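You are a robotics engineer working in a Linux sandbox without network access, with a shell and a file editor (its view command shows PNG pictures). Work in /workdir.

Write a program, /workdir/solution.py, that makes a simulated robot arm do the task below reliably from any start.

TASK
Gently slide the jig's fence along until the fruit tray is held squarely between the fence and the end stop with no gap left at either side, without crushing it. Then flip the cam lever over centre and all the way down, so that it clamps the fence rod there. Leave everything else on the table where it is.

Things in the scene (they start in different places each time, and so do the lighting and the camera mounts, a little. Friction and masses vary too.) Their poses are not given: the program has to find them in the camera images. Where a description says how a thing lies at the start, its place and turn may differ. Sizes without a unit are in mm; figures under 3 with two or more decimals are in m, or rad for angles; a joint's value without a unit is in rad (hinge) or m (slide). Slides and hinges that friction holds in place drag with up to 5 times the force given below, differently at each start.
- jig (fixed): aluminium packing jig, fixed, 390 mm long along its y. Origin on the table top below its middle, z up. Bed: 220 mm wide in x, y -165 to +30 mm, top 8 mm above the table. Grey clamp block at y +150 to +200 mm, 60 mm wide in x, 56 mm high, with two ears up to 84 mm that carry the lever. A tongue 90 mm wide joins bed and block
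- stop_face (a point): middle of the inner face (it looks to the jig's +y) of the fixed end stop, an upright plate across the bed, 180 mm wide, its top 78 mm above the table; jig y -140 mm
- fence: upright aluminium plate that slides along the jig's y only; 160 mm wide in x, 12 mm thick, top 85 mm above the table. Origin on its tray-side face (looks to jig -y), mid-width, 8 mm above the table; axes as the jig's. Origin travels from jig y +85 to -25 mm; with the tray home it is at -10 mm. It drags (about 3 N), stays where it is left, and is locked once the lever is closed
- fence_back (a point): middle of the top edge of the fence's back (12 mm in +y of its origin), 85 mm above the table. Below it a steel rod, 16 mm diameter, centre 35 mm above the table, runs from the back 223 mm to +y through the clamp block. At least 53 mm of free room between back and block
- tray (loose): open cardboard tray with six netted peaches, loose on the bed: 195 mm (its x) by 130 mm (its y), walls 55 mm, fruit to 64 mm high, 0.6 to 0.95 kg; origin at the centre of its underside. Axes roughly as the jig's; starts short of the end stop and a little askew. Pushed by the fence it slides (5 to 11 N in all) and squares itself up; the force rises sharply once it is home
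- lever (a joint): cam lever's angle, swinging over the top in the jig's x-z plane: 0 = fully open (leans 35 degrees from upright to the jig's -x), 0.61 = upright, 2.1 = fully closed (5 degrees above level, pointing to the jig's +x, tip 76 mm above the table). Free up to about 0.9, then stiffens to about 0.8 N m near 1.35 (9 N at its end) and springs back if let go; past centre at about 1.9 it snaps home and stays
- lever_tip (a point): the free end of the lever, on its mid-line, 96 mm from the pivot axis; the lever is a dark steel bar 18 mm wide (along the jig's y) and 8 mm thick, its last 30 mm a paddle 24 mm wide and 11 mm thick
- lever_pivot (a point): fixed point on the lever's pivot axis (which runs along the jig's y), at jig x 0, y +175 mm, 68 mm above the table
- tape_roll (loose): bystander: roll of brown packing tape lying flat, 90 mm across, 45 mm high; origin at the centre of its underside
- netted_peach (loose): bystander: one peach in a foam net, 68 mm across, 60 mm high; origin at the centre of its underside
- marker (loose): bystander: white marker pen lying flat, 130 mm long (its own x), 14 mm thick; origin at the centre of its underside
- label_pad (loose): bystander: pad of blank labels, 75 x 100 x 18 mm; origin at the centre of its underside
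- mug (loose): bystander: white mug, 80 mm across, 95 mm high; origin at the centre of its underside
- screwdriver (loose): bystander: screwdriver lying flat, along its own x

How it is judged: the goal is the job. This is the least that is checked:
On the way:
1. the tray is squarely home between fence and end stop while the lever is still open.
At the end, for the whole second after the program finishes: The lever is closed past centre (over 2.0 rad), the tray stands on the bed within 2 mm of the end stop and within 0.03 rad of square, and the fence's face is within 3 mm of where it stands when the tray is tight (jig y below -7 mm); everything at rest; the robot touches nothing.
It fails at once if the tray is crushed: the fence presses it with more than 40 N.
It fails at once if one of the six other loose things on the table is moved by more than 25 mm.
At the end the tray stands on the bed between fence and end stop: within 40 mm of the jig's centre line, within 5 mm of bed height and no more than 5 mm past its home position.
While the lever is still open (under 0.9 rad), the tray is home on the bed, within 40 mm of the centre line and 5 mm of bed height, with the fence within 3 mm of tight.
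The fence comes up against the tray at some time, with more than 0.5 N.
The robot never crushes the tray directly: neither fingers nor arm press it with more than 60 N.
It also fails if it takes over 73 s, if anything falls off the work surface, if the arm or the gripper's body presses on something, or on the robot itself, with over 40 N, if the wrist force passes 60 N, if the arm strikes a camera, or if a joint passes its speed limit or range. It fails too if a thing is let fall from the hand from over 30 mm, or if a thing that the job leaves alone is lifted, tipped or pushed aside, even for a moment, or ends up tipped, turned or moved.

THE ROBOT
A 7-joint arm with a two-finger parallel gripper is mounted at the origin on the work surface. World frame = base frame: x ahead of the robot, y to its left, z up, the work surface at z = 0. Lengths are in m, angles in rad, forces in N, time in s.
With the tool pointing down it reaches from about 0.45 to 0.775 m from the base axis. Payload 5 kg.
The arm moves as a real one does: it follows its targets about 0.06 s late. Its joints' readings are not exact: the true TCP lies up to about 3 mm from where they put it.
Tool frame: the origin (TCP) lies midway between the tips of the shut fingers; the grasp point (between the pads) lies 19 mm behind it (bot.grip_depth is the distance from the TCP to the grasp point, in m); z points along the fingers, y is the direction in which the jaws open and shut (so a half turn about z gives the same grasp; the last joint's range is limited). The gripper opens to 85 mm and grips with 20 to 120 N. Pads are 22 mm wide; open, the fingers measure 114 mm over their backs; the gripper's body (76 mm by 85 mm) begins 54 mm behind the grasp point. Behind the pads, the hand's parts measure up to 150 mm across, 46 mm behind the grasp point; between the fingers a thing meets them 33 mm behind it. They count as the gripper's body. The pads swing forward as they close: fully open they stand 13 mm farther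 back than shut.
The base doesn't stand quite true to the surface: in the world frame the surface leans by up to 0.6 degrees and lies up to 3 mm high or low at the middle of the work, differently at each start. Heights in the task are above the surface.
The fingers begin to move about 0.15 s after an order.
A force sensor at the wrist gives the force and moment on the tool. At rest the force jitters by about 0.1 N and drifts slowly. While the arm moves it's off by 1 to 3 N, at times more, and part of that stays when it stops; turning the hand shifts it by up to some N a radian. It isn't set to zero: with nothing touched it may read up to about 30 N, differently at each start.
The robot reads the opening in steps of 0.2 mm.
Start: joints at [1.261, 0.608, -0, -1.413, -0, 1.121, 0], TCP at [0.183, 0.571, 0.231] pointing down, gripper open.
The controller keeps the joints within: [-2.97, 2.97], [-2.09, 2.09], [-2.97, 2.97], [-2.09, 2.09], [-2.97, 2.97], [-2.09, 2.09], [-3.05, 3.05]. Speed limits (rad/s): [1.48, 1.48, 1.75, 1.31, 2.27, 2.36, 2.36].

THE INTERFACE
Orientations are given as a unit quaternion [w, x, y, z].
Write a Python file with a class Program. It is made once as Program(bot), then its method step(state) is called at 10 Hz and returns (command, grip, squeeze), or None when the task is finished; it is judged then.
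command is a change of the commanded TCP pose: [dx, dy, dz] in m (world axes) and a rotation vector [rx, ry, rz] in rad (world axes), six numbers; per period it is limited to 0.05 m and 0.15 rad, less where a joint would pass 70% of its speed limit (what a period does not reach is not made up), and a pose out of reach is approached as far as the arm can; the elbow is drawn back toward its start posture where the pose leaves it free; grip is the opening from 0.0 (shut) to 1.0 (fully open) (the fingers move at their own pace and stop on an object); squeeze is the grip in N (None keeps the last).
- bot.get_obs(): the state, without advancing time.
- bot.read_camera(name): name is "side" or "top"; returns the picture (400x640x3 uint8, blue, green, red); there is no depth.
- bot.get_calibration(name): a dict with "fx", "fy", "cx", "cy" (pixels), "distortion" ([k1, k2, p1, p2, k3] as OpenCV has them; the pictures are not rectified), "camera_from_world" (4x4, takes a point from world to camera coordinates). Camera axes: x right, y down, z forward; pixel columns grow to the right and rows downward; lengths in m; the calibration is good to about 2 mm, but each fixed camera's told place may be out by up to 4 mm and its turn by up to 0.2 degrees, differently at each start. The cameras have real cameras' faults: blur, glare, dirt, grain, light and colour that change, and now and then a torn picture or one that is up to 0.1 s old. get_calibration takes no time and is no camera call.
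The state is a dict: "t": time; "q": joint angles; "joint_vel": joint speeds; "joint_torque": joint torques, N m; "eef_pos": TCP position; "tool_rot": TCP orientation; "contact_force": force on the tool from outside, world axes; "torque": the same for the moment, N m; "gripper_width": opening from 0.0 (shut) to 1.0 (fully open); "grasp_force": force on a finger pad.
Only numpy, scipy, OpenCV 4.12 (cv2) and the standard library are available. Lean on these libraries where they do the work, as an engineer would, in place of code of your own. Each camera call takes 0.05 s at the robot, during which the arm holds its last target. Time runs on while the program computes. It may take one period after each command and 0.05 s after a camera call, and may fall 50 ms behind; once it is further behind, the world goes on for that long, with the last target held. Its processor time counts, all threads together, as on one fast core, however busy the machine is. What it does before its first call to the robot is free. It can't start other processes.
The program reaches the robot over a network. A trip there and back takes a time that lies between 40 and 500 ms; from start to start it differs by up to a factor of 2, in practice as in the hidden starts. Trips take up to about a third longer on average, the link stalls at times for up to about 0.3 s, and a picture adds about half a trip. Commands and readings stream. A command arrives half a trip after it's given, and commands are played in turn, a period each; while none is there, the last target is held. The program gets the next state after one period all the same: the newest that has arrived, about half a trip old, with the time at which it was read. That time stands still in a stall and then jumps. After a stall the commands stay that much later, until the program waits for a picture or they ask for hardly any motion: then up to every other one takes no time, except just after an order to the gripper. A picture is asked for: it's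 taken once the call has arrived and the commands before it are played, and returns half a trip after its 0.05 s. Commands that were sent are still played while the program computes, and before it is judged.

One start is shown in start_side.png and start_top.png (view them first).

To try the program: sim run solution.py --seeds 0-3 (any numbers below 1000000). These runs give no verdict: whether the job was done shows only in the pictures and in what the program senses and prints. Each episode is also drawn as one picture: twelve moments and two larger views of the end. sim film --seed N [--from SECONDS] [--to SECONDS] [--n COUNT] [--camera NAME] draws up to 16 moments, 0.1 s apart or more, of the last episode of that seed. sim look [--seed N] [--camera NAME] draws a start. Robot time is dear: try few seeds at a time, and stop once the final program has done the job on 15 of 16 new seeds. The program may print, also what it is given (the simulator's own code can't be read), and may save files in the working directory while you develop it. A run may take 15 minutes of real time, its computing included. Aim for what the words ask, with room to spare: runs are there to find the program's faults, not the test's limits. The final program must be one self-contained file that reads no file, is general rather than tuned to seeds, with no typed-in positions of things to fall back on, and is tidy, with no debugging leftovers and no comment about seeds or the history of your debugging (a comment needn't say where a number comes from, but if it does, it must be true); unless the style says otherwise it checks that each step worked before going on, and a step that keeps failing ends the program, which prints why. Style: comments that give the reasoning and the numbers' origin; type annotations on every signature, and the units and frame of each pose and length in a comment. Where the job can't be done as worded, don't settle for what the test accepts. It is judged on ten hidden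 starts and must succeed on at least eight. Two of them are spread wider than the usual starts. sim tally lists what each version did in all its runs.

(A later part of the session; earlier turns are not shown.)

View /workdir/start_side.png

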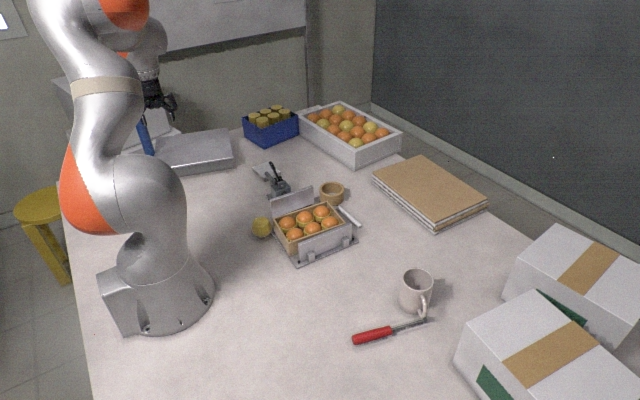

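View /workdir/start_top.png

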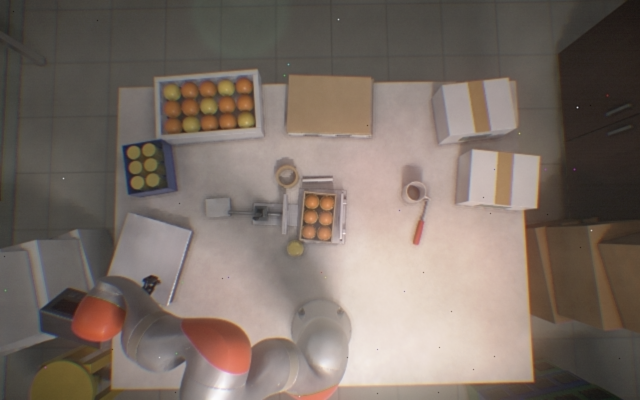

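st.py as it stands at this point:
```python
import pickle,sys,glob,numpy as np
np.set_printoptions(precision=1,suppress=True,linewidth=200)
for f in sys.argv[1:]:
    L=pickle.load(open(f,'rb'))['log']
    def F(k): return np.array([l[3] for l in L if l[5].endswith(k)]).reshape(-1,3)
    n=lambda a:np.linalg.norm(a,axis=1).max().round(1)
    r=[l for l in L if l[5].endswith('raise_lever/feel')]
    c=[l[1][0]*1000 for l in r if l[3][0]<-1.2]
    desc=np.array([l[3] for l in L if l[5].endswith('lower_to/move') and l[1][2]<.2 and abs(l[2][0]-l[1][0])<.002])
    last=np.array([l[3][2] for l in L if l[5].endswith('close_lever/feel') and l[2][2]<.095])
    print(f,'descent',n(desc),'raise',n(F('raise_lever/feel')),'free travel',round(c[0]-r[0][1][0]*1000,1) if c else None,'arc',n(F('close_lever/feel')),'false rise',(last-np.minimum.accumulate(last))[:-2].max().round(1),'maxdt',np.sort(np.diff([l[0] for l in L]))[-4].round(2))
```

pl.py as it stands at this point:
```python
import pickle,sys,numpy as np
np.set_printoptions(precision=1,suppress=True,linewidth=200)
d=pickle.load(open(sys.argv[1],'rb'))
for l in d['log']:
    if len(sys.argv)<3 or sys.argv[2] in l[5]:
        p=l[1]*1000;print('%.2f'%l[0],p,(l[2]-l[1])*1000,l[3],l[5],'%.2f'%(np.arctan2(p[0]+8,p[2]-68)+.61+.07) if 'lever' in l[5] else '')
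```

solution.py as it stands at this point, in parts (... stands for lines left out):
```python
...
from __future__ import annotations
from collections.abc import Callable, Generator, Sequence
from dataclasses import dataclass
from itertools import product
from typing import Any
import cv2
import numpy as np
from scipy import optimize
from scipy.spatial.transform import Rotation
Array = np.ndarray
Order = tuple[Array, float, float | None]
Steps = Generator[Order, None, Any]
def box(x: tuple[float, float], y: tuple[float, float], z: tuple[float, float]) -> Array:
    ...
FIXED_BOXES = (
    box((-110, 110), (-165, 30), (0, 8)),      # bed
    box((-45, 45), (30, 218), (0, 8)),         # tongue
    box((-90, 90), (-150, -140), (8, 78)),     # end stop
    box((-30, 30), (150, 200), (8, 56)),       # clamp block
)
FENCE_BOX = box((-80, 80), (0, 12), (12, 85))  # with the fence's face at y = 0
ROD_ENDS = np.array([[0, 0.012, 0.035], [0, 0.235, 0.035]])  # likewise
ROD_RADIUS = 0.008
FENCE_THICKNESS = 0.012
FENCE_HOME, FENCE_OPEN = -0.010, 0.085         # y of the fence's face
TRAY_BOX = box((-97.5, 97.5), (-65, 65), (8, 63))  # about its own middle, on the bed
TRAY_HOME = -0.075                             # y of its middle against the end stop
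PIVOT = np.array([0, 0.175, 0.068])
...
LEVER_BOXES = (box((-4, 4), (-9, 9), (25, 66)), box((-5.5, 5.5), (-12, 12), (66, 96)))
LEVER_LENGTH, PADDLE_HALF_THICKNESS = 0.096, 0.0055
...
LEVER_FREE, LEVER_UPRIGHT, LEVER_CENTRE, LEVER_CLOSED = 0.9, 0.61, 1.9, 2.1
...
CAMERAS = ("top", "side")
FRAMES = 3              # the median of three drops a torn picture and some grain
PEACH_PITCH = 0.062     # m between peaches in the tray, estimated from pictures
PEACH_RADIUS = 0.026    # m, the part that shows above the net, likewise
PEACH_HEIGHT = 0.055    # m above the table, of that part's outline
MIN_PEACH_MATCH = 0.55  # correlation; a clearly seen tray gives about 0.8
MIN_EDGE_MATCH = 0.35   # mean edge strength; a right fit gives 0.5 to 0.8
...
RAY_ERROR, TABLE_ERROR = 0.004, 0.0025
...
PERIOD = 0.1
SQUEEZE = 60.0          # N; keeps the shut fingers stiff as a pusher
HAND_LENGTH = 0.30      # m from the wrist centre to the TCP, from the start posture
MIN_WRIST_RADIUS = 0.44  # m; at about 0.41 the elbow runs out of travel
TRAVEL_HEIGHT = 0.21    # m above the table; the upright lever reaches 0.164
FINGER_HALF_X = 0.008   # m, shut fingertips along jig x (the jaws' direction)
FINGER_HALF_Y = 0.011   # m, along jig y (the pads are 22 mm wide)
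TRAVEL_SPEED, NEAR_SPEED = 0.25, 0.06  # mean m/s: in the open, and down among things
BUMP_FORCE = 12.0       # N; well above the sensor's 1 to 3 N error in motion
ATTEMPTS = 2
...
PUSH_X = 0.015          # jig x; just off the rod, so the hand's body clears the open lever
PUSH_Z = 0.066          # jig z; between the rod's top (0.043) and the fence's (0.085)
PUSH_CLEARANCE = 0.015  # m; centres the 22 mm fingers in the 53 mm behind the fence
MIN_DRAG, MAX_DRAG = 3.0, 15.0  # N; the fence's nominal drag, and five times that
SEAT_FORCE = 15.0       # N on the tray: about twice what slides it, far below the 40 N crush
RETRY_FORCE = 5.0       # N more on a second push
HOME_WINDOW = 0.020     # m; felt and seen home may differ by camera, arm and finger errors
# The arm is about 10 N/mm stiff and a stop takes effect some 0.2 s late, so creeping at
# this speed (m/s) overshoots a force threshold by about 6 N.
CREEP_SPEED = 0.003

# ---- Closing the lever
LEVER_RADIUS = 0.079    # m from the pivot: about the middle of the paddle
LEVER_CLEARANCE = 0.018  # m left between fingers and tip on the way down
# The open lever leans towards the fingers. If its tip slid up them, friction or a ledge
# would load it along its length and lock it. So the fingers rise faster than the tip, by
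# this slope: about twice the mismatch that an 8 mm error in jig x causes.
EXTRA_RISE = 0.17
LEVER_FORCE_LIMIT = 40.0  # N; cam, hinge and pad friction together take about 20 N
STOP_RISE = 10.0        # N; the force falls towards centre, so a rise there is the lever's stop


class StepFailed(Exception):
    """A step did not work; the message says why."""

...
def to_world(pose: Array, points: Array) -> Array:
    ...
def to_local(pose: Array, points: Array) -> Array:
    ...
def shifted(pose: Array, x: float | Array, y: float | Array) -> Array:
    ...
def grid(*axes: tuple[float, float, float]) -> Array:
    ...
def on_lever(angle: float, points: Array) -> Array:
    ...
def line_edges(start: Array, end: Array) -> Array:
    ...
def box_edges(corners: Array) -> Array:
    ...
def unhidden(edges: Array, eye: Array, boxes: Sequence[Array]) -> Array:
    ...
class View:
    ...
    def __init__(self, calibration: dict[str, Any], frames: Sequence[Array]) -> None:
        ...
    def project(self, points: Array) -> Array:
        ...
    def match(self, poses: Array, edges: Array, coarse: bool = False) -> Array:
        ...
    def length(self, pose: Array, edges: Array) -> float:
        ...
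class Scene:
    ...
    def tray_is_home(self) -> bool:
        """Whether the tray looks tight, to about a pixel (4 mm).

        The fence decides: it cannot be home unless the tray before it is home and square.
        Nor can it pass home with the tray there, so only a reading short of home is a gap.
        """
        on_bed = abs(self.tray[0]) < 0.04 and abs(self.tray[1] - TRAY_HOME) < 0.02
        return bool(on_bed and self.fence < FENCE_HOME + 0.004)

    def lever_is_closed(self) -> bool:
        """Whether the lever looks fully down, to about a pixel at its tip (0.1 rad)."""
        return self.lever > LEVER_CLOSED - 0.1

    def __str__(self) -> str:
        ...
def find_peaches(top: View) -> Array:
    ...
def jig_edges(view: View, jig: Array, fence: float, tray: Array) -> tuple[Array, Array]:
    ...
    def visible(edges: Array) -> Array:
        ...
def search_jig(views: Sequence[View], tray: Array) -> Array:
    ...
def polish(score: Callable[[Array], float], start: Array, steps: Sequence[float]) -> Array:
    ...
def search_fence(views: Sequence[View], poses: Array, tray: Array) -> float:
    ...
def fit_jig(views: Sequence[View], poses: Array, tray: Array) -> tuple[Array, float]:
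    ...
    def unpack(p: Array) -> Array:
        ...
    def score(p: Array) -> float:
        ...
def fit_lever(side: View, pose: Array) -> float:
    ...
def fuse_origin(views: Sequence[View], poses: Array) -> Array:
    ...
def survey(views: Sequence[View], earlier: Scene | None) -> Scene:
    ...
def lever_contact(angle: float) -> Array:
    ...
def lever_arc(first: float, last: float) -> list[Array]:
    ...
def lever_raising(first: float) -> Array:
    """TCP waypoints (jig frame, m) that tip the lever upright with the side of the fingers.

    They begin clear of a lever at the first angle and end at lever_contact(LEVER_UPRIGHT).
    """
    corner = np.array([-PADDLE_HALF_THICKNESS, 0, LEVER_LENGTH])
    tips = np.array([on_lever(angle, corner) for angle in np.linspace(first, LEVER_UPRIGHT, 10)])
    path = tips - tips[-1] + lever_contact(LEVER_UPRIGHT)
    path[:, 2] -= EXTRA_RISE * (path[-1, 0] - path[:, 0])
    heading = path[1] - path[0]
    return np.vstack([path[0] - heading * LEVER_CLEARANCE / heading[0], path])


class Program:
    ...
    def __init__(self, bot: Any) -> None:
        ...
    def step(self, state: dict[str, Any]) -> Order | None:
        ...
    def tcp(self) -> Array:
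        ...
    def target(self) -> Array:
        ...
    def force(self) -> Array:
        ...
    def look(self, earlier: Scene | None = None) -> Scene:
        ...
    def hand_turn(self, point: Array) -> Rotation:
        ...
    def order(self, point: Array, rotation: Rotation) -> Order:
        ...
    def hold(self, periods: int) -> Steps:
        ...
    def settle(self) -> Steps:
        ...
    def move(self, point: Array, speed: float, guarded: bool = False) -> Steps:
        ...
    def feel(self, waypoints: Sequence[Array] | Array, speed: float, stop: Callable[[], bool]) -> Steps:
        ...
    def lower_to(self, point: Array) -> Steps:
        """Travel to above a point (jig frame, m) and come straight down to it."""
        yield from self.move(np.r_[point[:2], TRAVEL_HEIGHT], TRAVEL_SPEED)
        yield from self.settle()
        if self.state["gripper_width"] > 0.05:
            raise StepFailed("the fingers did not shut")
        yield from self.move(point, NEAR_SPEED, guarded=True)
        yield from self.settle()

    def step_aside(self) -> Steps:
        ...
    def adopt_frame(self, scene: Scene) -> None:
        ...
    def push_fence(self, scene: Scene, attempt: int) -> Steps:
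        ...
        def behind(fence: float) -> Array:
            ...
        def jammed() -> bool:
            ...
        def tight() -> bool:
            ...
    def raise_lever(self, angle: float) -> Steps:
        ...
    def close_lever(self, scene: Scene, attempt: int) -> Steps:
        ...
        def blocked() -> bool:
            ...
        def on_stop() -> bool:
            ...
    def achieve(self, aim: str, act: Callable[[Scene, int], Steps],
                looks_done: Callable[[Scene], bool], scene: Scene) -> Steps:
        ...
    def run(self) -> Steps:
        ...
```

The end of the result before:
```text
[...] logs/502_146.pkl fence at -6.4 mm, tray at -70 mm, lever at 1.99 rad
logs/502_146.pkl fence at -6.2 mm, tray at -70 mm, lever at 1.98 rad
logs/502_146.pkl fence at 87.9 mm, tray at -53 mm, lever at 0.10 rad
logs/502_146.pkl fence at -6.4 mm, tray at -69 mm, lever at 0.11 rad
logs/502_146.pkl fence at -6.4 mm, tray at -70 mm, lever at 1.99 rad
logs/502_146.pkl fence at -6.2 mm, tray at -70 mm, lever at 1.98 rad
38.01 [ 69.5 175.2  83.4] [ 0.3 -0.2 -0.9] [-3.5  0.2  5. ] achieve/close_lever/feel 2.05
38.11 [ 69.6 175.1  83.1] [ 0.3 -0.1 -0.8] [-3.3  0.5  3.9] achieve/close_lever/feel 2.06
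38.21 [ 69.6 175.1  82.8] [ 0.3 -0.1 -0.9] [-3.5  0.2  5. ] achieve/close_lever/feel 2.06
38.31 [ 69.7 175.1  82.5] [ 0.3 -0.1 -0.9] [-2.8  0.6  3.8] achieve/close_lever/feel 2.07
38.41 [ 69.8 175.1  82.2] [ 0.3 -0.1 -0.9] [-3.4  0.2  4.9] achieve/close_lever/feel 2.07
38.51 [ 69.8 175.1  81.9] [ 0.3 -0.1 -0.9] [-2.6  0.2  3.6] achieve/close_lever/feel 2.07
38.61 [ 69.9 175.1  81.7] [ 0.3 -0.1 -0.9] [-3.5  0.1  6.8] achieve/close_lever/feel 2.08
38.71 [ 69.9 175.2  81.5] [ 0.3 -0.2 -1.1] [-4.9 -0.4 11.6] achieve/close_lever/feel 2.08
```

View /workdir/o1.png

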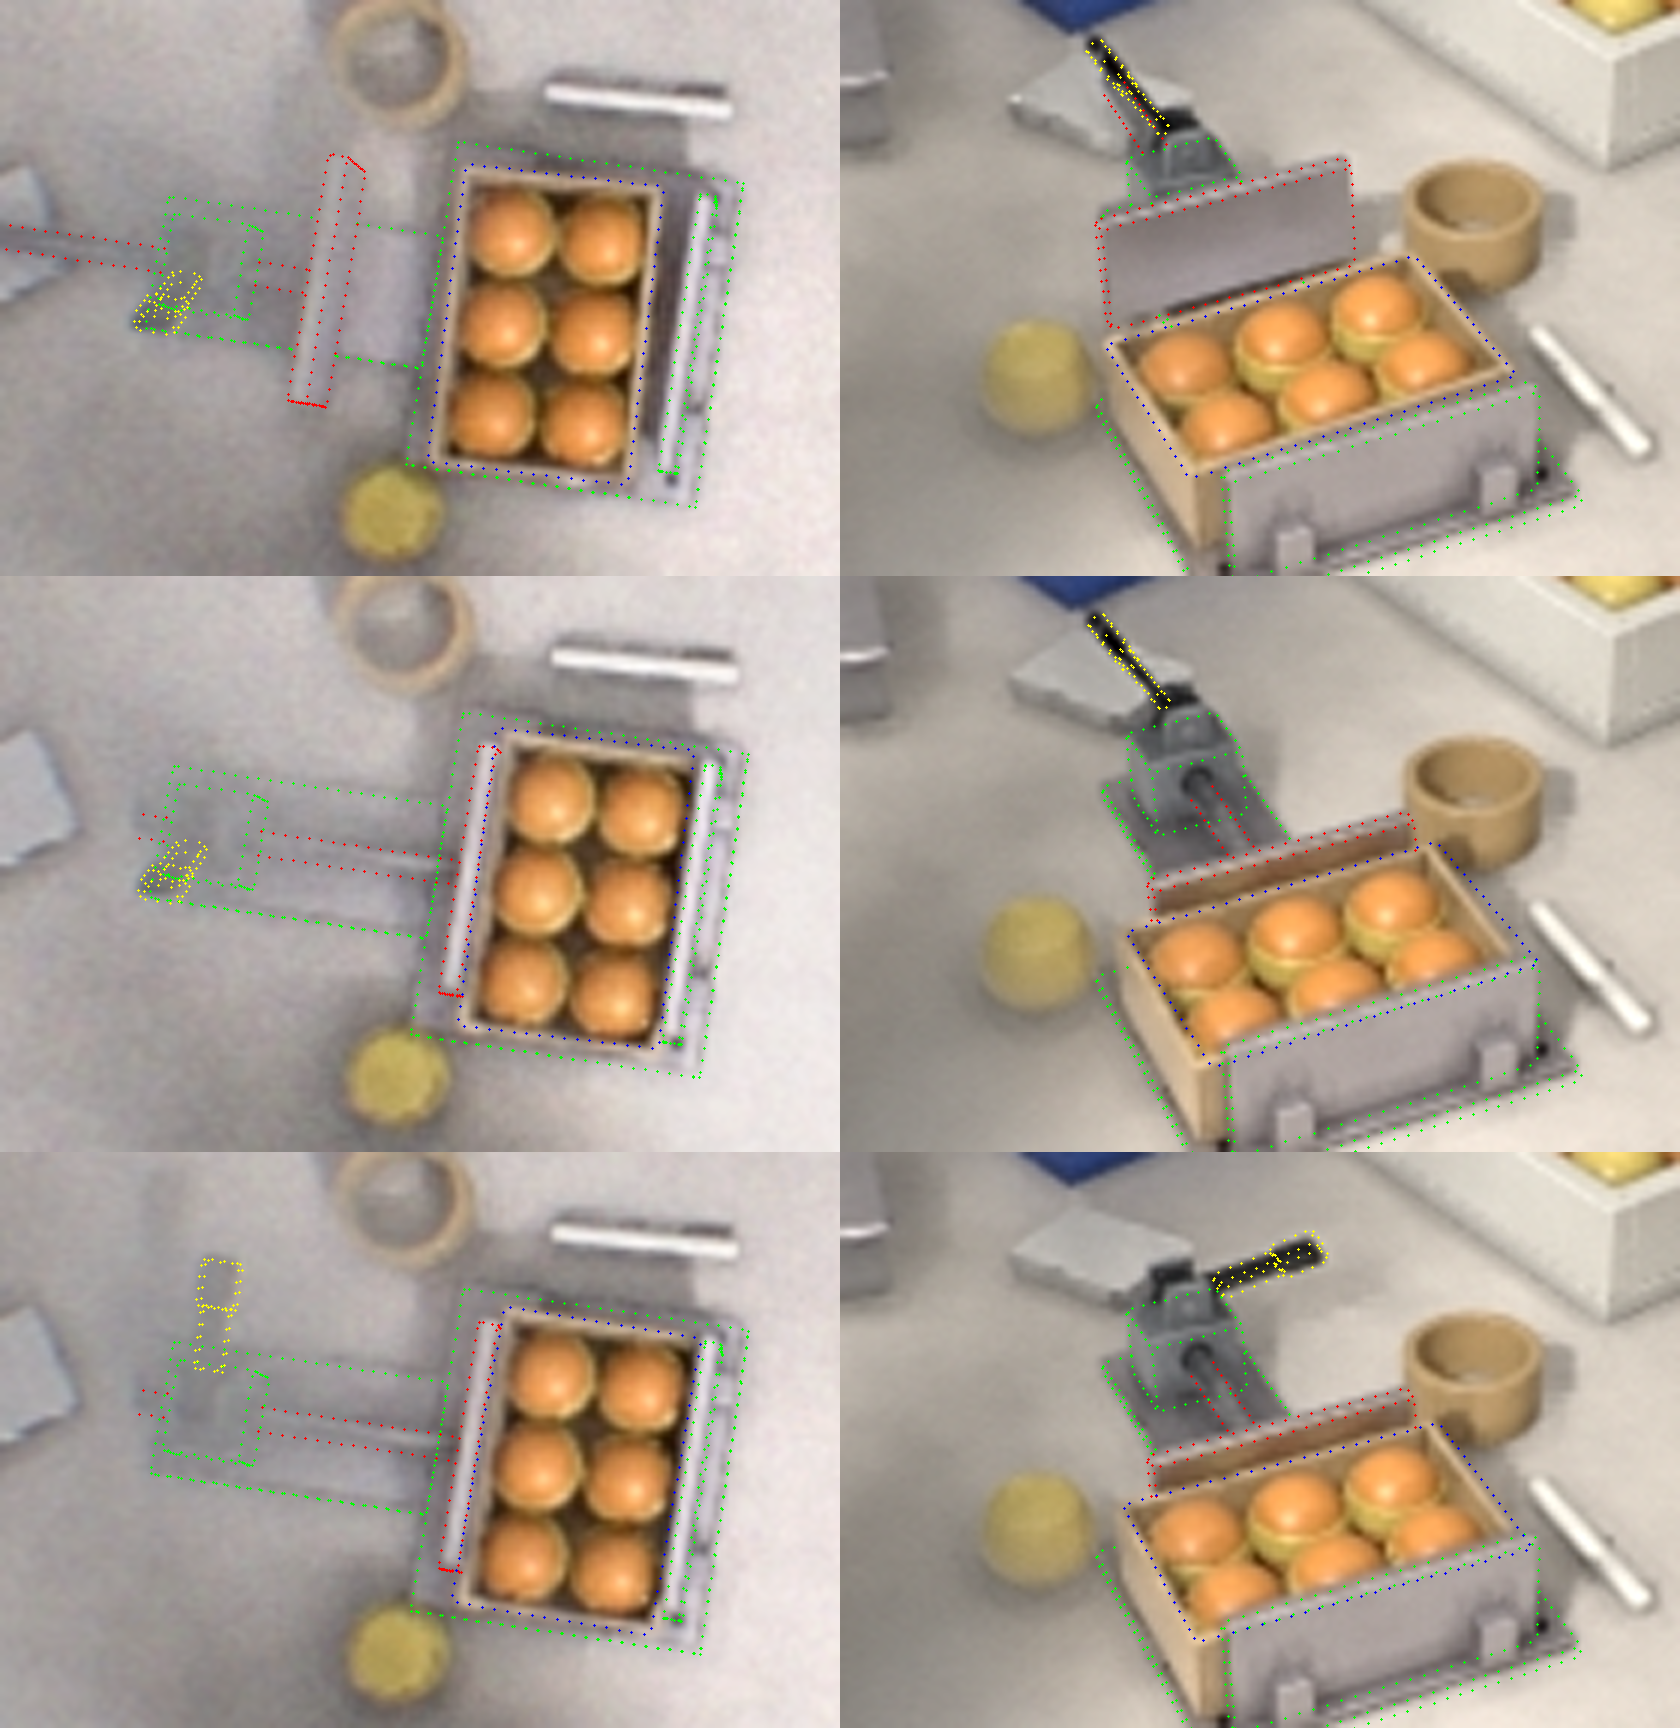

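```bash
cd /workdir; python3 - <<'E'
s=open('solution.py').read()
def rep(a,b):
    global s
    assert s.count(a)==1,a
    s=s.replace(a,b)
def between(a,b,new):
    global s
    i=s.index(a);j=s.index(b,i)
    s=s[:i]+new+s[j:]
between("LEVER_RADIUS =","LEVER_FORCE_LIMIT =",'''LEVER_RADIUS = 0.082    # m from the pivot: about the middle of the paddle
# The open lever leans towards the fingers. If its tip slid up them, friction would load it
# along its length and lock it. So the fingers rise faster than the tip, by this slope: more
# than the 0.08 by which an 8 mm error in jig x changes the tip's own slope.
EXTRA_RISE = 0.12
# The rise begins LEAD_IN (m) short of the tip, to allow for that error. Before it lies a
# level stretch (m): starting any lower would bring the linkage above the pads onto the tip.
LEAD_IN, LEVEL_APPROACH = 0.010, 0.012
''')
rep('''    return np.vstack([path[0] - heading * LEVER_CLEARANCE / heading[0], path])''',
'''    foot = path[0] - heading * LEAD_IN / heading[0]
    return np.vstack([foot - [LEVEL_APPROACH, 0, 0], foot, path])''')
rep('''        yield from self.move(point, NEAR_SPEED, guarded=True)
        yield from self.settle()
''','''        free_reading = self.force_zero
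        yield from self.move(point, NEAR_SPEED, guarded=True)
        yield from self.settle()
        if np.linalg.norm(self.force_zero - free_reading) > BUMP_FORCE / 2:
            raise StepFailed("the hand came down on something")
''')
rep('''looks tight, to about a pixel (4 mm).''','''looks tight, to 1.5 pixels (6 mm); touch is the finer test.''')
rep("FENCE_HOME + 0.004)","FENCE_HOME + 0.006)")
rep('''looks fully down, to about a pixel at its tip (0.1 rad)."""
        return self.lever > LEVER_CLOSED - 0.1''','''looks down past centre; a pixel is 0.1 rad, so touch is the finer test."""
        return self.lever > LEVER_CENTRE''')
rep('''"""Whether the lever looks down past centre; a pixel is 0.1 rad, so touch is the finer test."""''','''"""Whether the lever looks past centre. It reads up to 0.12 rad off; touch is finer."""''')
open('solution.py','w').write(s)
E
python3 -c "
from solution import *
for a in(0,.2,.45):print((lever_raising(a)*1000).round(1)[[0,1,2,5,-2,-1]], on_lever(a,np.array([-.0055,0,.096])))"
mv logs/* old; cat solution.py tail.py > dev.py; sim run dev.py --seeds 205-206; python3 st.py logs/*;  for f in logs/*; do python3 pl.py $f raise_lever/feel | cut -c1-65 | awk 'NR%3==0'; done
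```

```text
[[-89.5 175.  114.5]
 [-77.5 175.  114.5]
 [-67.5 175.  123.1]
 [-51.  175.  135.5]
 [-20.  175.  148.6]
 [-13.5 175.  150. ]] [-0.05950334  0.175       0.14353544]
[[-73.3 175.  129.4]
 [-61.3 175.  129.4]
 [-51.3 175.  135.3]
 [-39.2 175.  141.9]
 [-17.9 175.  149.1]
 [-13.5 175.  150. ]] [-0.04331066  0.175       0.15385125]
[[-50.7 175.  142.8]
 [-38.7 175.  142.8]
 [-28.7 175.  146.1]
 [-23.7 175.  147.6]
 [-15.2 175.  149.7]
 [-13.5 175.  150. ]] [-0.0207243   0.175       0.16189757]
seed 205: ran (48.5 s, 0.77 s of it while the program computed)
  peaks (forces smoothed over 0.04 s; joint_speed as a share of its limit): {'wrist_N': 26.32, 'joint_speed': 0.47}
  printed:
    Seen: fence at 73.7 mm, tray at -60 mm, lever at 0.06 rad
    Fence pushed to -12.3 mm with 23.5 N, 3.3 N of it drag
    Seen: fence at -9.6 mm, tray at -76 mm, lever at 0.04 rad
    Lever stopped with the fingertips 79.2 mm above the table
    Seen: fence at -9.2 mm, tray at -76 mm, lever at 2.07 rad
    Done: the tray is tight and the lever closed
    logs/469_-88.pkl [ 4.693e-01 -8.790e-02 -3.000e-04] -0.16 qmax [1.26 0.77 0.18 2.   0.09 1.12 1.57]
seed 206: ran (46.38 s, 0.57 s of it while the program computed)
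  peaks (forces smoothed over 0.04 s; joint_speed as a share of its limit): {'wrist_N': 21.9, 'joint_speed': 0.47}
  printed:
    Seen: fence at 57.8 mm, tray at -45 mm, lever at 0.04 rad
    Fence pushed to -9.2 mm with 21.9 N, 3.4 N of it drag
    Seen: fence at -10.5 mm, tray at -78 mm, lever at 0.08 rad
    Lever stopped with the fingertips 76.9 mm above the table
    Seen: fence at -10.7 mm, tray at -78 mm, lever at 2.08 rad
    Done: the tray is tight and the lever closed
    logs/454_-35.pkl [ 0.4545 -0.0349 -0.0005] -0.108 qmax [1.26 0.75 0.17 2.   0.08 1.12 1.52]
seed 205 drawn, picture: /workdir/pics/film_45_205.png
seed 206 drawn, picture: /workdir/pics/film_45_206.png
2 run
logs/454_-35.pkl descent 1.5 raise 1.1 free travel None arc 17.7 false rise 2.0 maxdt 0.1
logs/469_-88.pkl descent 1.6 raise 3.0 free travel 17.1 arc 15.0 false rise 0.3 maxdt 0.1
25.72 [-84.1 175.  120.9] [ 3.3 -0.  -0. ] [-0.2  0.1 -0.2] achie
26.02 [-79.6 175.  120.9] [ 3.3 -0.   0. ] [-0.1 -0.2  0.3] achie
26.32 [-75.1 175.  120.9] [ 3.1 -0.   0.7] [ 0.1  0.2 -0.4] achie
26.62 [-71.2 175.  122.3] [ 2.7 -0.   2. ] [ 0.2  0.3 -0.6] achie
26.92 [-67.5 175.  124.9] [2.7 0.  2. ] [-0.5 -0.2 -0.4] achieve/
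27.22 [-63.9 175.  127.6] [ 2.7 -0.   1.9] [-0.6 -0.7 -0.4] achie
27.52 [-60.3 175.  130.2] [ 2.8 -0.   1.9] [ 0.   0.1 -0.6] achie
27.82 [-56.6 175.  132.8] [2.8 0.  1.8] [-0.1  0.1 -0.6] achieve/
28.12 [-52.8 175.  135.2] [2.9 0.  1.7] [ 0.4 -0.3 -1. ] achieve/
28.42 [-48.9 175.  137.4] [3.  0.  1.6] [-0.3 -0.8 -0.2] achieve/
28.72 [-44.9 175.  139.5] [ 3.  -0.   1.5] [-0.1 -0.2 -0.3] achie
29.02 [-40.9 175.  141.5] [ 3.1 -0.   1.3] [-0.5 -0.5 -0.5] achie
29.32 [-36.8 175.  143.3] [ 3.1 -0.   1.2] [-0.  -0.2 -0.2] achie
29.62 [-32.6 175.  144.8] [ 3.2 -0.   1.1] [-0.7 -0.2 -0.3] achie
29.92 [-28.4 175.  146.3] [ 3.2 -0.   1. ] [ 0.2 -0.2 -0.7] achie
30.22 [-24.1 175.  147.6] [3.3 0.  0.8] [-0.6  0.  -0.9] achieve/
30.52 [-19.7 175.  148.7] [3.3 0.  0.7] [-0.3  0.3 -0.3] achieve/
27.88 [-87.2 175.  117.8] [ 3.7 -0.  -0. ] [-0.1 -0.   0.1] achie
28.18 [-82.8 175.  117.8] [ 3.7 -0.   0. ] [-0.5  0.  -0.3] achie
28.48 [-78.3 175.  117.8] [ 3.4 -0.   0.8] [-0.3  0.8 -0.3] achie
28.78 [-74.3 175.  119. ] [ 2.9 -0.   2.3] [-0.2 -0.1  0.1] achie
29.08 [-70.9 175.  121.7] [3.  0.  2.3] [-1.5  0.3 -1.4] achieve/
29.38 [-67.4 175.  124.5] [3.1 0.  2.3] [-1.5  0.4 -1.5] achieve/
29.68 [-63.9 175.  127.2] [3.1 0.  2.3] [-1.4  0.2 -2.1] achieve/
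29.98 [-60.4 175.  129.9] [3.2 0.  2.1] [-1.5  0.  -1.7] achieve/
30.28 [-56.7 175.  132.5] [3.2 0.  2. ] [-1.3 -0.1 -1.5] achieve/
30.58 [-52.9 175.  134.9] [3.3 0.  2. ] [-1.7 -0.2 -1.3] achieve/
30.88 [-49.1 175.  137.2] [3.4 0.  1.8] [-1.1 -0.1 -1.5] achieve/
31.18 [-45.2 175.  139.3] [3.5 0.  1.7] [-1.7 -0.  -1.4] achieve/
31.48 [-41.2 175.  141.2] [3.5 0.  1.6] [-1.5 -0.2 -1.6] achieve/
31.78 [-37.1 175.  143. ] [3.6 0.  1.4] [-1.5  0.3 -1.7] achieve/
32.08 [-33.  175.  144.7] [3.6 0.  1.3] [-1.9  0.7 -1.9] achieve/
32.38 [-28.8 175.  146.1] [3.7 0.  1.2] [-1.9  0.5 -2. ] achieve/
32.68 [-24.5 175.  147.4] [3.7 0.  1. ] [-2.1  0.3 -1.6] achieve/
32.98 [-20.2 175.  148.6] [3.8 0.  0.8] [-2.   0.1 -1.9] achieve/
```

```bash
cd /workdir; md5sum solution.py; for r in 300-303 304-307; do sim run solution.py --seeds $r | grep -v -E "drawn|printed"; done
```

```text
504dbf614474ef6e365f94b54ee9b8d8  solution.py
seed 300: ran (45.59 s, 0.97 s of it while the program computed)
  peaks (forces smoothed over 0.04 s; joint_speed as a share of its limit): {'wrist_N': 23.55, 'joint_speed': 0.48}
    Seen: fence at 62.2 mm, tray at -53 mm, lever at 0.35 rad
    Fence pushed to -8.7 mm with 23.2 N, 3.1 N of it drag
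    Seen: fence at -10.7 mm, tray at -77 mm, lever at 0.36 rad
    Lever stopped with the fingertips 78.4 mm above the table
    Seen: fence at -10.9 mm, tray at -77 mm, lever at 2.08 rad
    Done: the tray is tight and the lever closed
seed 301: ran (47.7 s, 0.78 s of it while the program computed)
  peaks (forces smoothed over 0.04 s; joint_speed as a share of its limit): {'wrist_N': 23.42, 'joint_speed': 0.49}
    Seen: fence at 61.0 mm, tray at -58 mm, lever at 0.07 rad
    Fence pushed to -6.9 mm with 23.5 N, 3.3 N of it drag
    Seen: fence at -10.9 mm, tray at -77 mm, lever at 0.08 rad
    Lever stopped with the fingertips 74.7 mm above the table
    Seen: fence at -10.7 mm, tray at -77 mm, lever at 2.12 rad
    Done: the tray is tight and the lever closed
seed 302: ran (44.88 s, 0.57 s of it while the program computed)
  peaks (forces smoothed over 0.04 s; joint_speed as a share of its limit): {'wrist_N': 23.65, 'joint_speed': 0.47}
    Seen: fence at 78.5 mm, tray at -47 mm, lever at 0.08 rad
    Fence pushed to -6.2 mm with 23.0 N, 3.3 N of it drag
    Seen: fence at -9.6 mm, tray at -75 mm, lever at 0.13 rad
    Lever stopped with the fingertips 79.4 mm above the table
    Seen: fence at -9.7 mm, tray at -75 mm, lever at 2.07 rad
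    Done: the tray is tight and the lever closed
seed 303: ran (48.44 s, 1.17 s of it while the program computed)
  peaks (forces smoothed over 0.04 s; joint_speed as a share of its limit): {'wrist_N': 23.3, 'joint_speed': 0.48}
    Seen: fence at 67.2 mm, tray at -58 mm, lever at 0.03 rad
    Fence pushed to -9.7 mm with 22.0 N, 3.2 N of it drag
    Seen: fence at -10.1 mm, tray at -77 mm, lever at 0.06 rad
    Lever stopped with the fingertips 76.2 mm above the table
    Seen: fence at -10.3 mm, tray at -77 mm, lever at 2.08 rad
    Done: the tray is tight and the lever closed
4 run
seed 304: ran (45.23 s, 1.09 s of it while the program computed)
  peaks (forces smoothed over 0.04 s; joint_speed as a share of its limit): {'wrist_N': 25.65, 'joint_speed': 0.47}
    Seen: fence at 80.3 mm, tray at -61 mm, lever at 0.34 rad
    Fence pushed to -10.2 mm with 25.3 N, 3.4 N of it drag
    Seen: fence at -10.6 mm, tray at -73 mm, lever at 0.34 rad
    Lever stopped with the fingertips 81.1 mm above the table
    Seen: fence at -10.5 mm, tray at -72 mm, lever at 2.09 rad
    Done: the tray is tight and the lever closed
seed 305: ran (45.49 s, 1.37 s of it while the program computed)
  peaks (forces smoothed over 0.04 s; joint_speed as a share of its limit): {'wrist_N': 26.81, 'joint_speed': 0.46}
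    Seen: fence at 86.5 mm, tray at -52 mm, lever at 0.27 rad
    Fence pushed to -8.4 mm with 25.7 N, 3.2 N of it drag
    Seen: fence at -9.1 mm, tray at -72 mm, lever at 0.28 rad
    Lever stopped with the fingertips 80.4 mm above the table
    Seen: fence at -8.7 mm, tray at -72 mm, lever at 2.06 rad
    Done: the tray is tight and the lever closed
seed 306: ran (42.83 s, 1.19 s of it while the program computed)
  peaks (forces smoothed over 0.04 s; joint_speed as a share of its limit): {'wrist_N': 21.97, 'joint_speed': 0.5}
    Seen: fence at 57.9 mm, tray at -60 mm, lever at 0.34 rad
    Fence pushed to -9.0 mm with 21.4 N, 3.1 N of it drag
    Seen: fence at -9.1 mm, tray at -77 mm, lever at 0.31 rad
    Lever stopped with the fingertips 82.1 mm above the table
    Seen: fence at -9.2 mm, tray at -77 mm, lever at 2.06 rad
    Done: the tray is tight and the lever closed
seed 307: ran (48.57 s, 1.09 s of it while the program computed)
  peaks (forces smoothed over 0.04 s; joint_speed as a share of its limit): {'wrist_N': 23.24, 'joint_speed': 0.46}
    Seen: fence at 77.7 mm, tray at -46 mm, lever at 0.09 rad
    Fence pushed to -12.9 mm with 23.7 N, 3.6 N of it drag
    Seen: fence at -10.9 mm, tray at -75 mm, lever at 0.09 rad
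    Lever stopped with the fingertips 80.3 mm above the table
    Seen: fence at -11.1 mm, tray at -75 mm, lever at 2.07 rad
    Done: the tray is tight and the lever closed
4 run
```

```bash
cd /workdir; for r in 308-311 312-315; do sim run solution.py --seeds $r | grep -v -E "drawn|printed"; done; sim tally; python3 -c "
import cv2,glob,numpy as np
I=[cv2.imread(glob.glob('pics/film_*_%d.png'%s)[0]) for s in range(300,316)]
C=[cv2.resize(a[675+140:675+330,600+190:600+440],None,fx=1.7,fy=1.7,interpolation=cv2.INTER_CUBIC) for a in I]
cv2.imwrite('z.png',np.vstack([np.hstack(C[i:i+4]) for i in range(0,16,4)]))"
```

View /workdir/z.png

```text
seed 308: ran (47.24 s, 1.18 s of it while the program computed)
  peaks (forces smoothed over 0.04 s; joint_speed as a share of its limit): {'wrist_N': 23.54, 'joint_speed': 0.46}
    Seen: fence at 78.8 mm, tray at -46 mm, lever at 0.00 rad
    Fence pushed to -8.1 mm with 22.9 N, 3.0 N of it drag
    Seen: fence at -9.3 mm, tray at -74 mm, lever at 0.01 rad
    Lever stopped with the fingertips 77.2 mm above the table
    Seen: fence at -9.6 mm, tray at -74 mm, lever at 2.10 rad
    Done: the tray is tight and the lever closed
seed 309: ran (45.97 s, 1.18 s of it while the program computed)
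  peaks (forces smoothed over 0.04 s; joint_speed as a share of its limit): {'wrist_N': 20.95, 'joint_speed': 0.51}
    Seen: fence at 80.4 mm, tray at -57 mm, lever at 0.24 rad
    Fence pushed to -7.9 mm with 21.4 N, 3.7 N of it drag
    Seen: fence at -10.0 mm, tray at -78 mm, lever at 0.23 rad
    Lever stopped with the fingertips 76.7 mm above the table
    Seen: fence at -10.1 mm, tray at -77 mm, lever at 2.06 rad
    Done: the tray is tight and the lever closed
seed 310: ran (47.21 s, 0.98 s of it while the program computed)
  peaks (forces smoothed over 0.04 s; joint_speed as a share of its limit): {'wrist_N': 23.89, 'joint_speed': 0.46}
    Seen: fence at 77.7 mm, tray at -49 mm, lever at 0.11 rad
    Fence pushed to -7.9 mm with 23.4 N, 3.5 N of it drag
    Seen: fence at -11.4 mm, tray at -74 mm, lever at 0.13 rad
    Lever stopped with the fingertips 74.2 mm above the table
    Seen: fence at -11.7 mm, tray at -74 mm, lever at 2.14 rad
    Done: the tray is tight and the lever closed
seed 311: ran (44.98 s, 1.12 s of it while the program computed)
  peaks (forces smoothed over 0.04 s; joint_speed as a share of its limit): {'wrist_N': 23.5, 'joint_speed': 0.49}
    Seen: fence at 80.3 mm, tray at -64 mm, lever at 0.35 rad
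    Fence pushed to -12.8 mm with 21.9 N, 3.8 N of it drag
    Seen: fence at -12.5 mm, tray at -80 mm, lever at 0.36 rad
    Lever stopped with the fingertips 79.4 mm above the table
    Seen: fence at -12.8 mm, tray at -80 mm, lever at 2.11 rad
    Done: the tray is tight and the lever closed
4 run
seed 312: ran (46.03 s, 1.06 s of it while the program computed)
  peaks (forces smoothed over 0.04 s; joint_speed as a share of its limit): {'wrist_N': 24.39, 'joint_speed': 0.48}
    Seen: fence at 83.7 mm, tray at -46 mm, lever at 0.39 rad
    Fence pushed to -5.5 mm with 23.6 N, 3.0 N of it drag
    Seen: fence at -10.1 mm, tray at -76 mm, lever at 0.37 rad
    Lever stopped with the fingertips 74.4 mm above the table
    Seen: fence at -9.6 mm, tray at -75 mm, lever at 2.11 rad
    Done: the tray is tight and the lever closed
seed 313: ran (48.86 s, 1.07 s of it while the program computed)
  peaks (forces smoothed over 0.04 s; joint_speed as a share of its limit): {'wrist_N': 24.76, 'joint_speed': 0.45}
    Seen: fence at 65.9 mm, tray at -48 mm, lever at 0.09 rad
    Fence pushed to -12.3 mm with 22.5 N, 3.1 N of it drag
    Seen: fence at -9.2 mm, tray at -72 mm, lever at 0.11 rad
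    Lever stopped with the fingertips 77.1 mm above the table
    Seen: fence at -9.4 mm, tray at -72 mm, lever at 2.10 rad
    Done: the tray is tight and the lever closed
seed 314: ran (47.23 s, 1.14 s of it while the program computed)
  peaks (forces smoothed over 0.04 s; joint_speed as a share of its limit): {'wrist_N': 23.35, 'joint_speed': 0.46}
    Seen: fence at 83.1 mm, tray at -54 mm, lever at 0.08 rad
    Fence pushed to -8.2 mm with 22.9 N, 3.1 N of it drag
    Seen: fence at -25.7 mm, tray at -78 mm, lever at 0.13 rad
    Lever stopped with the fingertips 76.9 mm above the table
    Seen: fence at -26.8 mm, tray at -79 mm, lever at 2.08 rad
    Done: the tray is tight and the lever closed
seed 315: ran (44.5 s, 1.15 s of it while the program computed)
  peaks (forces smoothed over 0.04 s; joint_speed as a share of its limit): {'wrist_N': 27.35, 'joint_speed': 0.46}
    Seen: fence at 56.8 mm, tray at -47 mm, lever at 0.29 rad
    Fence pushed to -7.3 mm with 25.5 N, 3.1 N of it drag
    Seen: fence at -10.1 mm, tray at -72 mm, lever at 0.30 rad
    Lever stopped with the fingertips 79.1 mm above the table
    Seen: fence at -10.1 mm, tray at -72 mm, lever at 2.03 rad
    Done: the tray is tight and the lever closed
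4 run
version 1, cap.py: 6 runs, on seeds 0-5; peak wrist force 0 N, highest fall 0 mm, largest shift of a thing to be left alone 0 mm
version 2, dev.py: 1 runs, on seeds 3; peak wrist force 25 N, highest fall 0 mm, largest shift of a thing to be left alone 0 mm
version 3, dev.py: 4 runs, on seeds 0-3; peak wrist force 61 N, highest fall 0 mm, largest shift of a thing to be left alone 0 mm
version 4, dev.py: 4 runs, on seeds 3-6; peak wrist force 25 N, highest fall 0 mm, largest shift of a thing to be left alone 0 mm
version 5, cap.py: 18 runs, on seeds 100-117; peak wrist force 0 N, highest fall 0 mm, largest shift of a thing to be left alone 0 mm
version 6, solution.py: 8 runs, on seeds 200-207; peak wrist force 32 N, highest fall 0 mm, largest shift of a thing to be left alone 0 mm
version 7, dev.py: 2 runs, on seeds 204-205; peak wrist force 27 N, highest fall 0 mm, largest shift of a thing to be left alone 0 mm
version 8, dev.py: 2 runs, on seeds 205-206; peak wrist force 26 N, highest fall 0 mm, largest shift of a thing to be left alone 0 mm
version 9, solution.py as it stands: 16 runs, on seeds 300-315; peak wrist force 27 N, highest fall 0 mm, largest shift of a thing to be left alone 0 mm
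```

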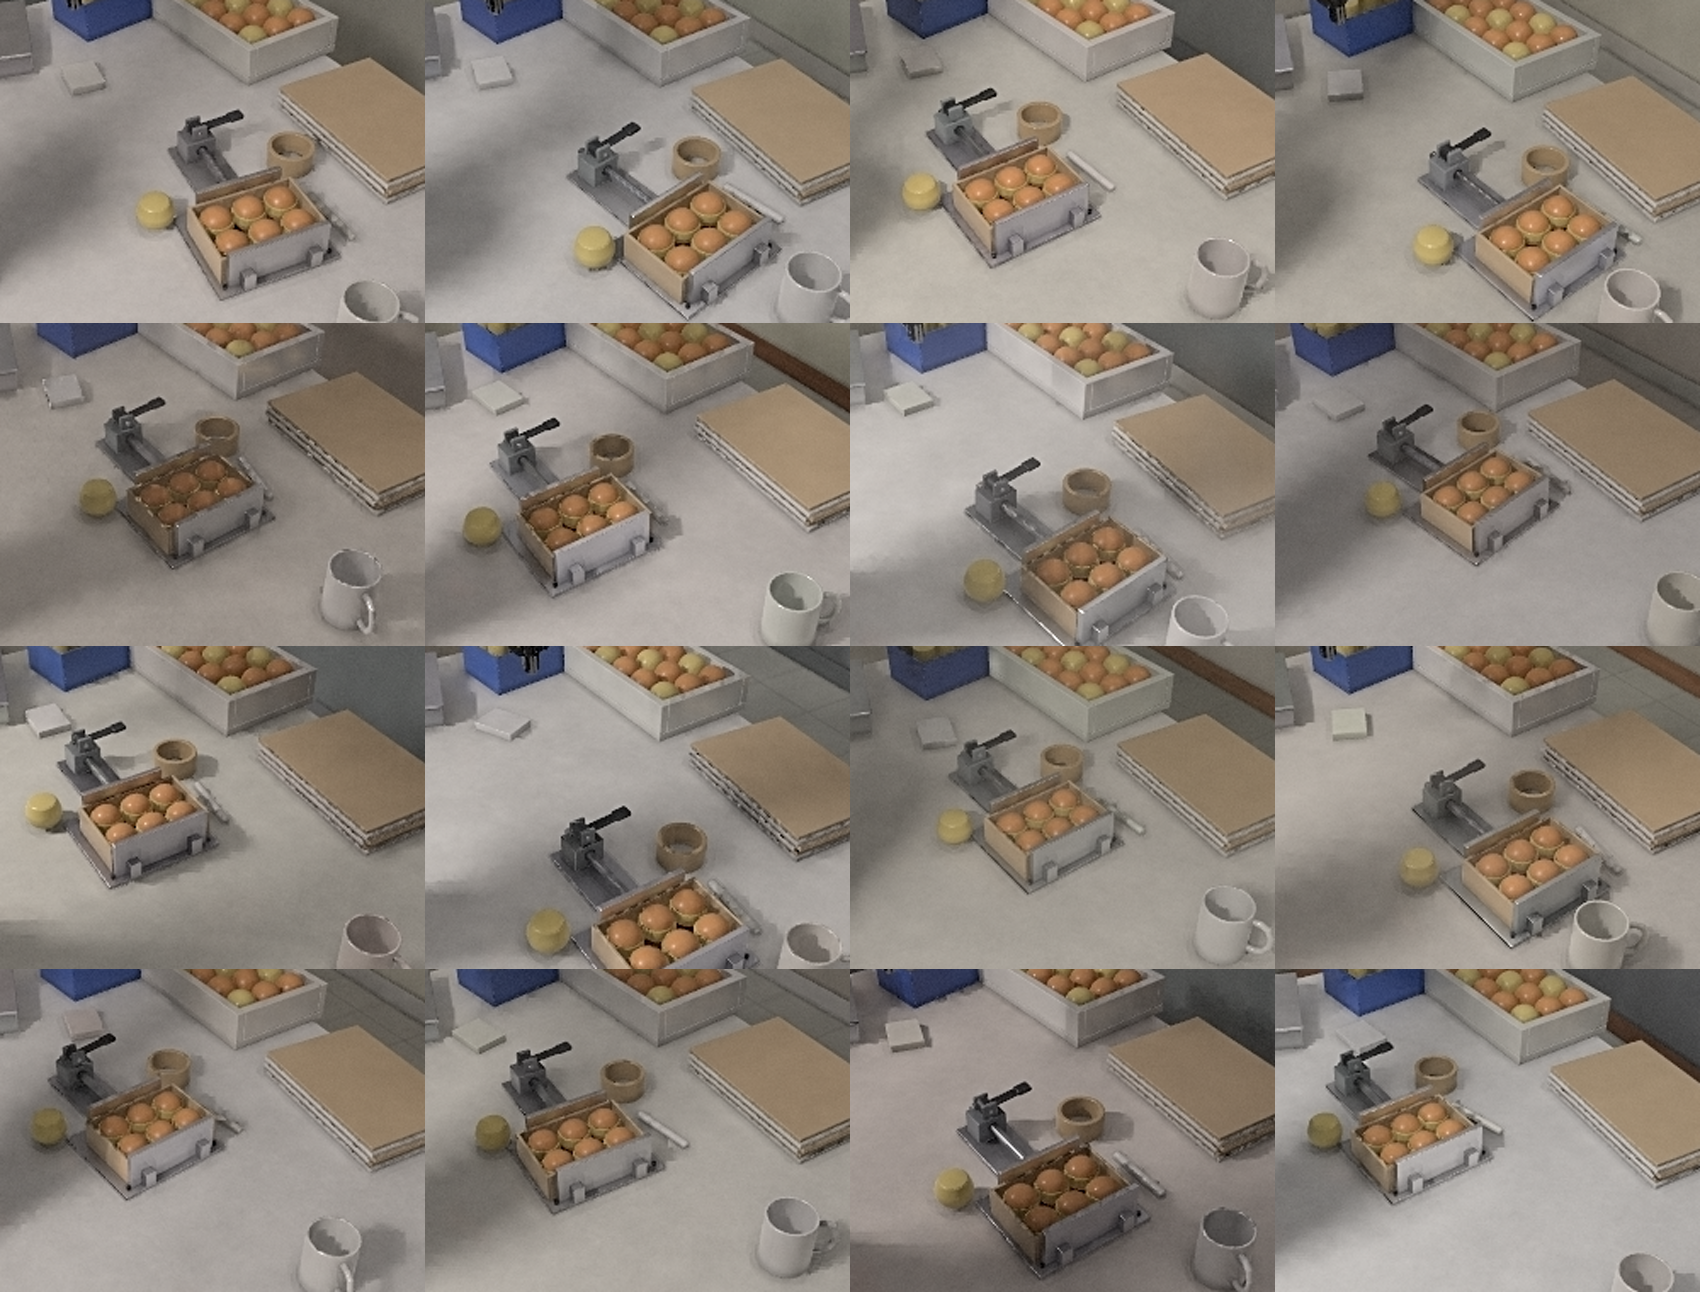

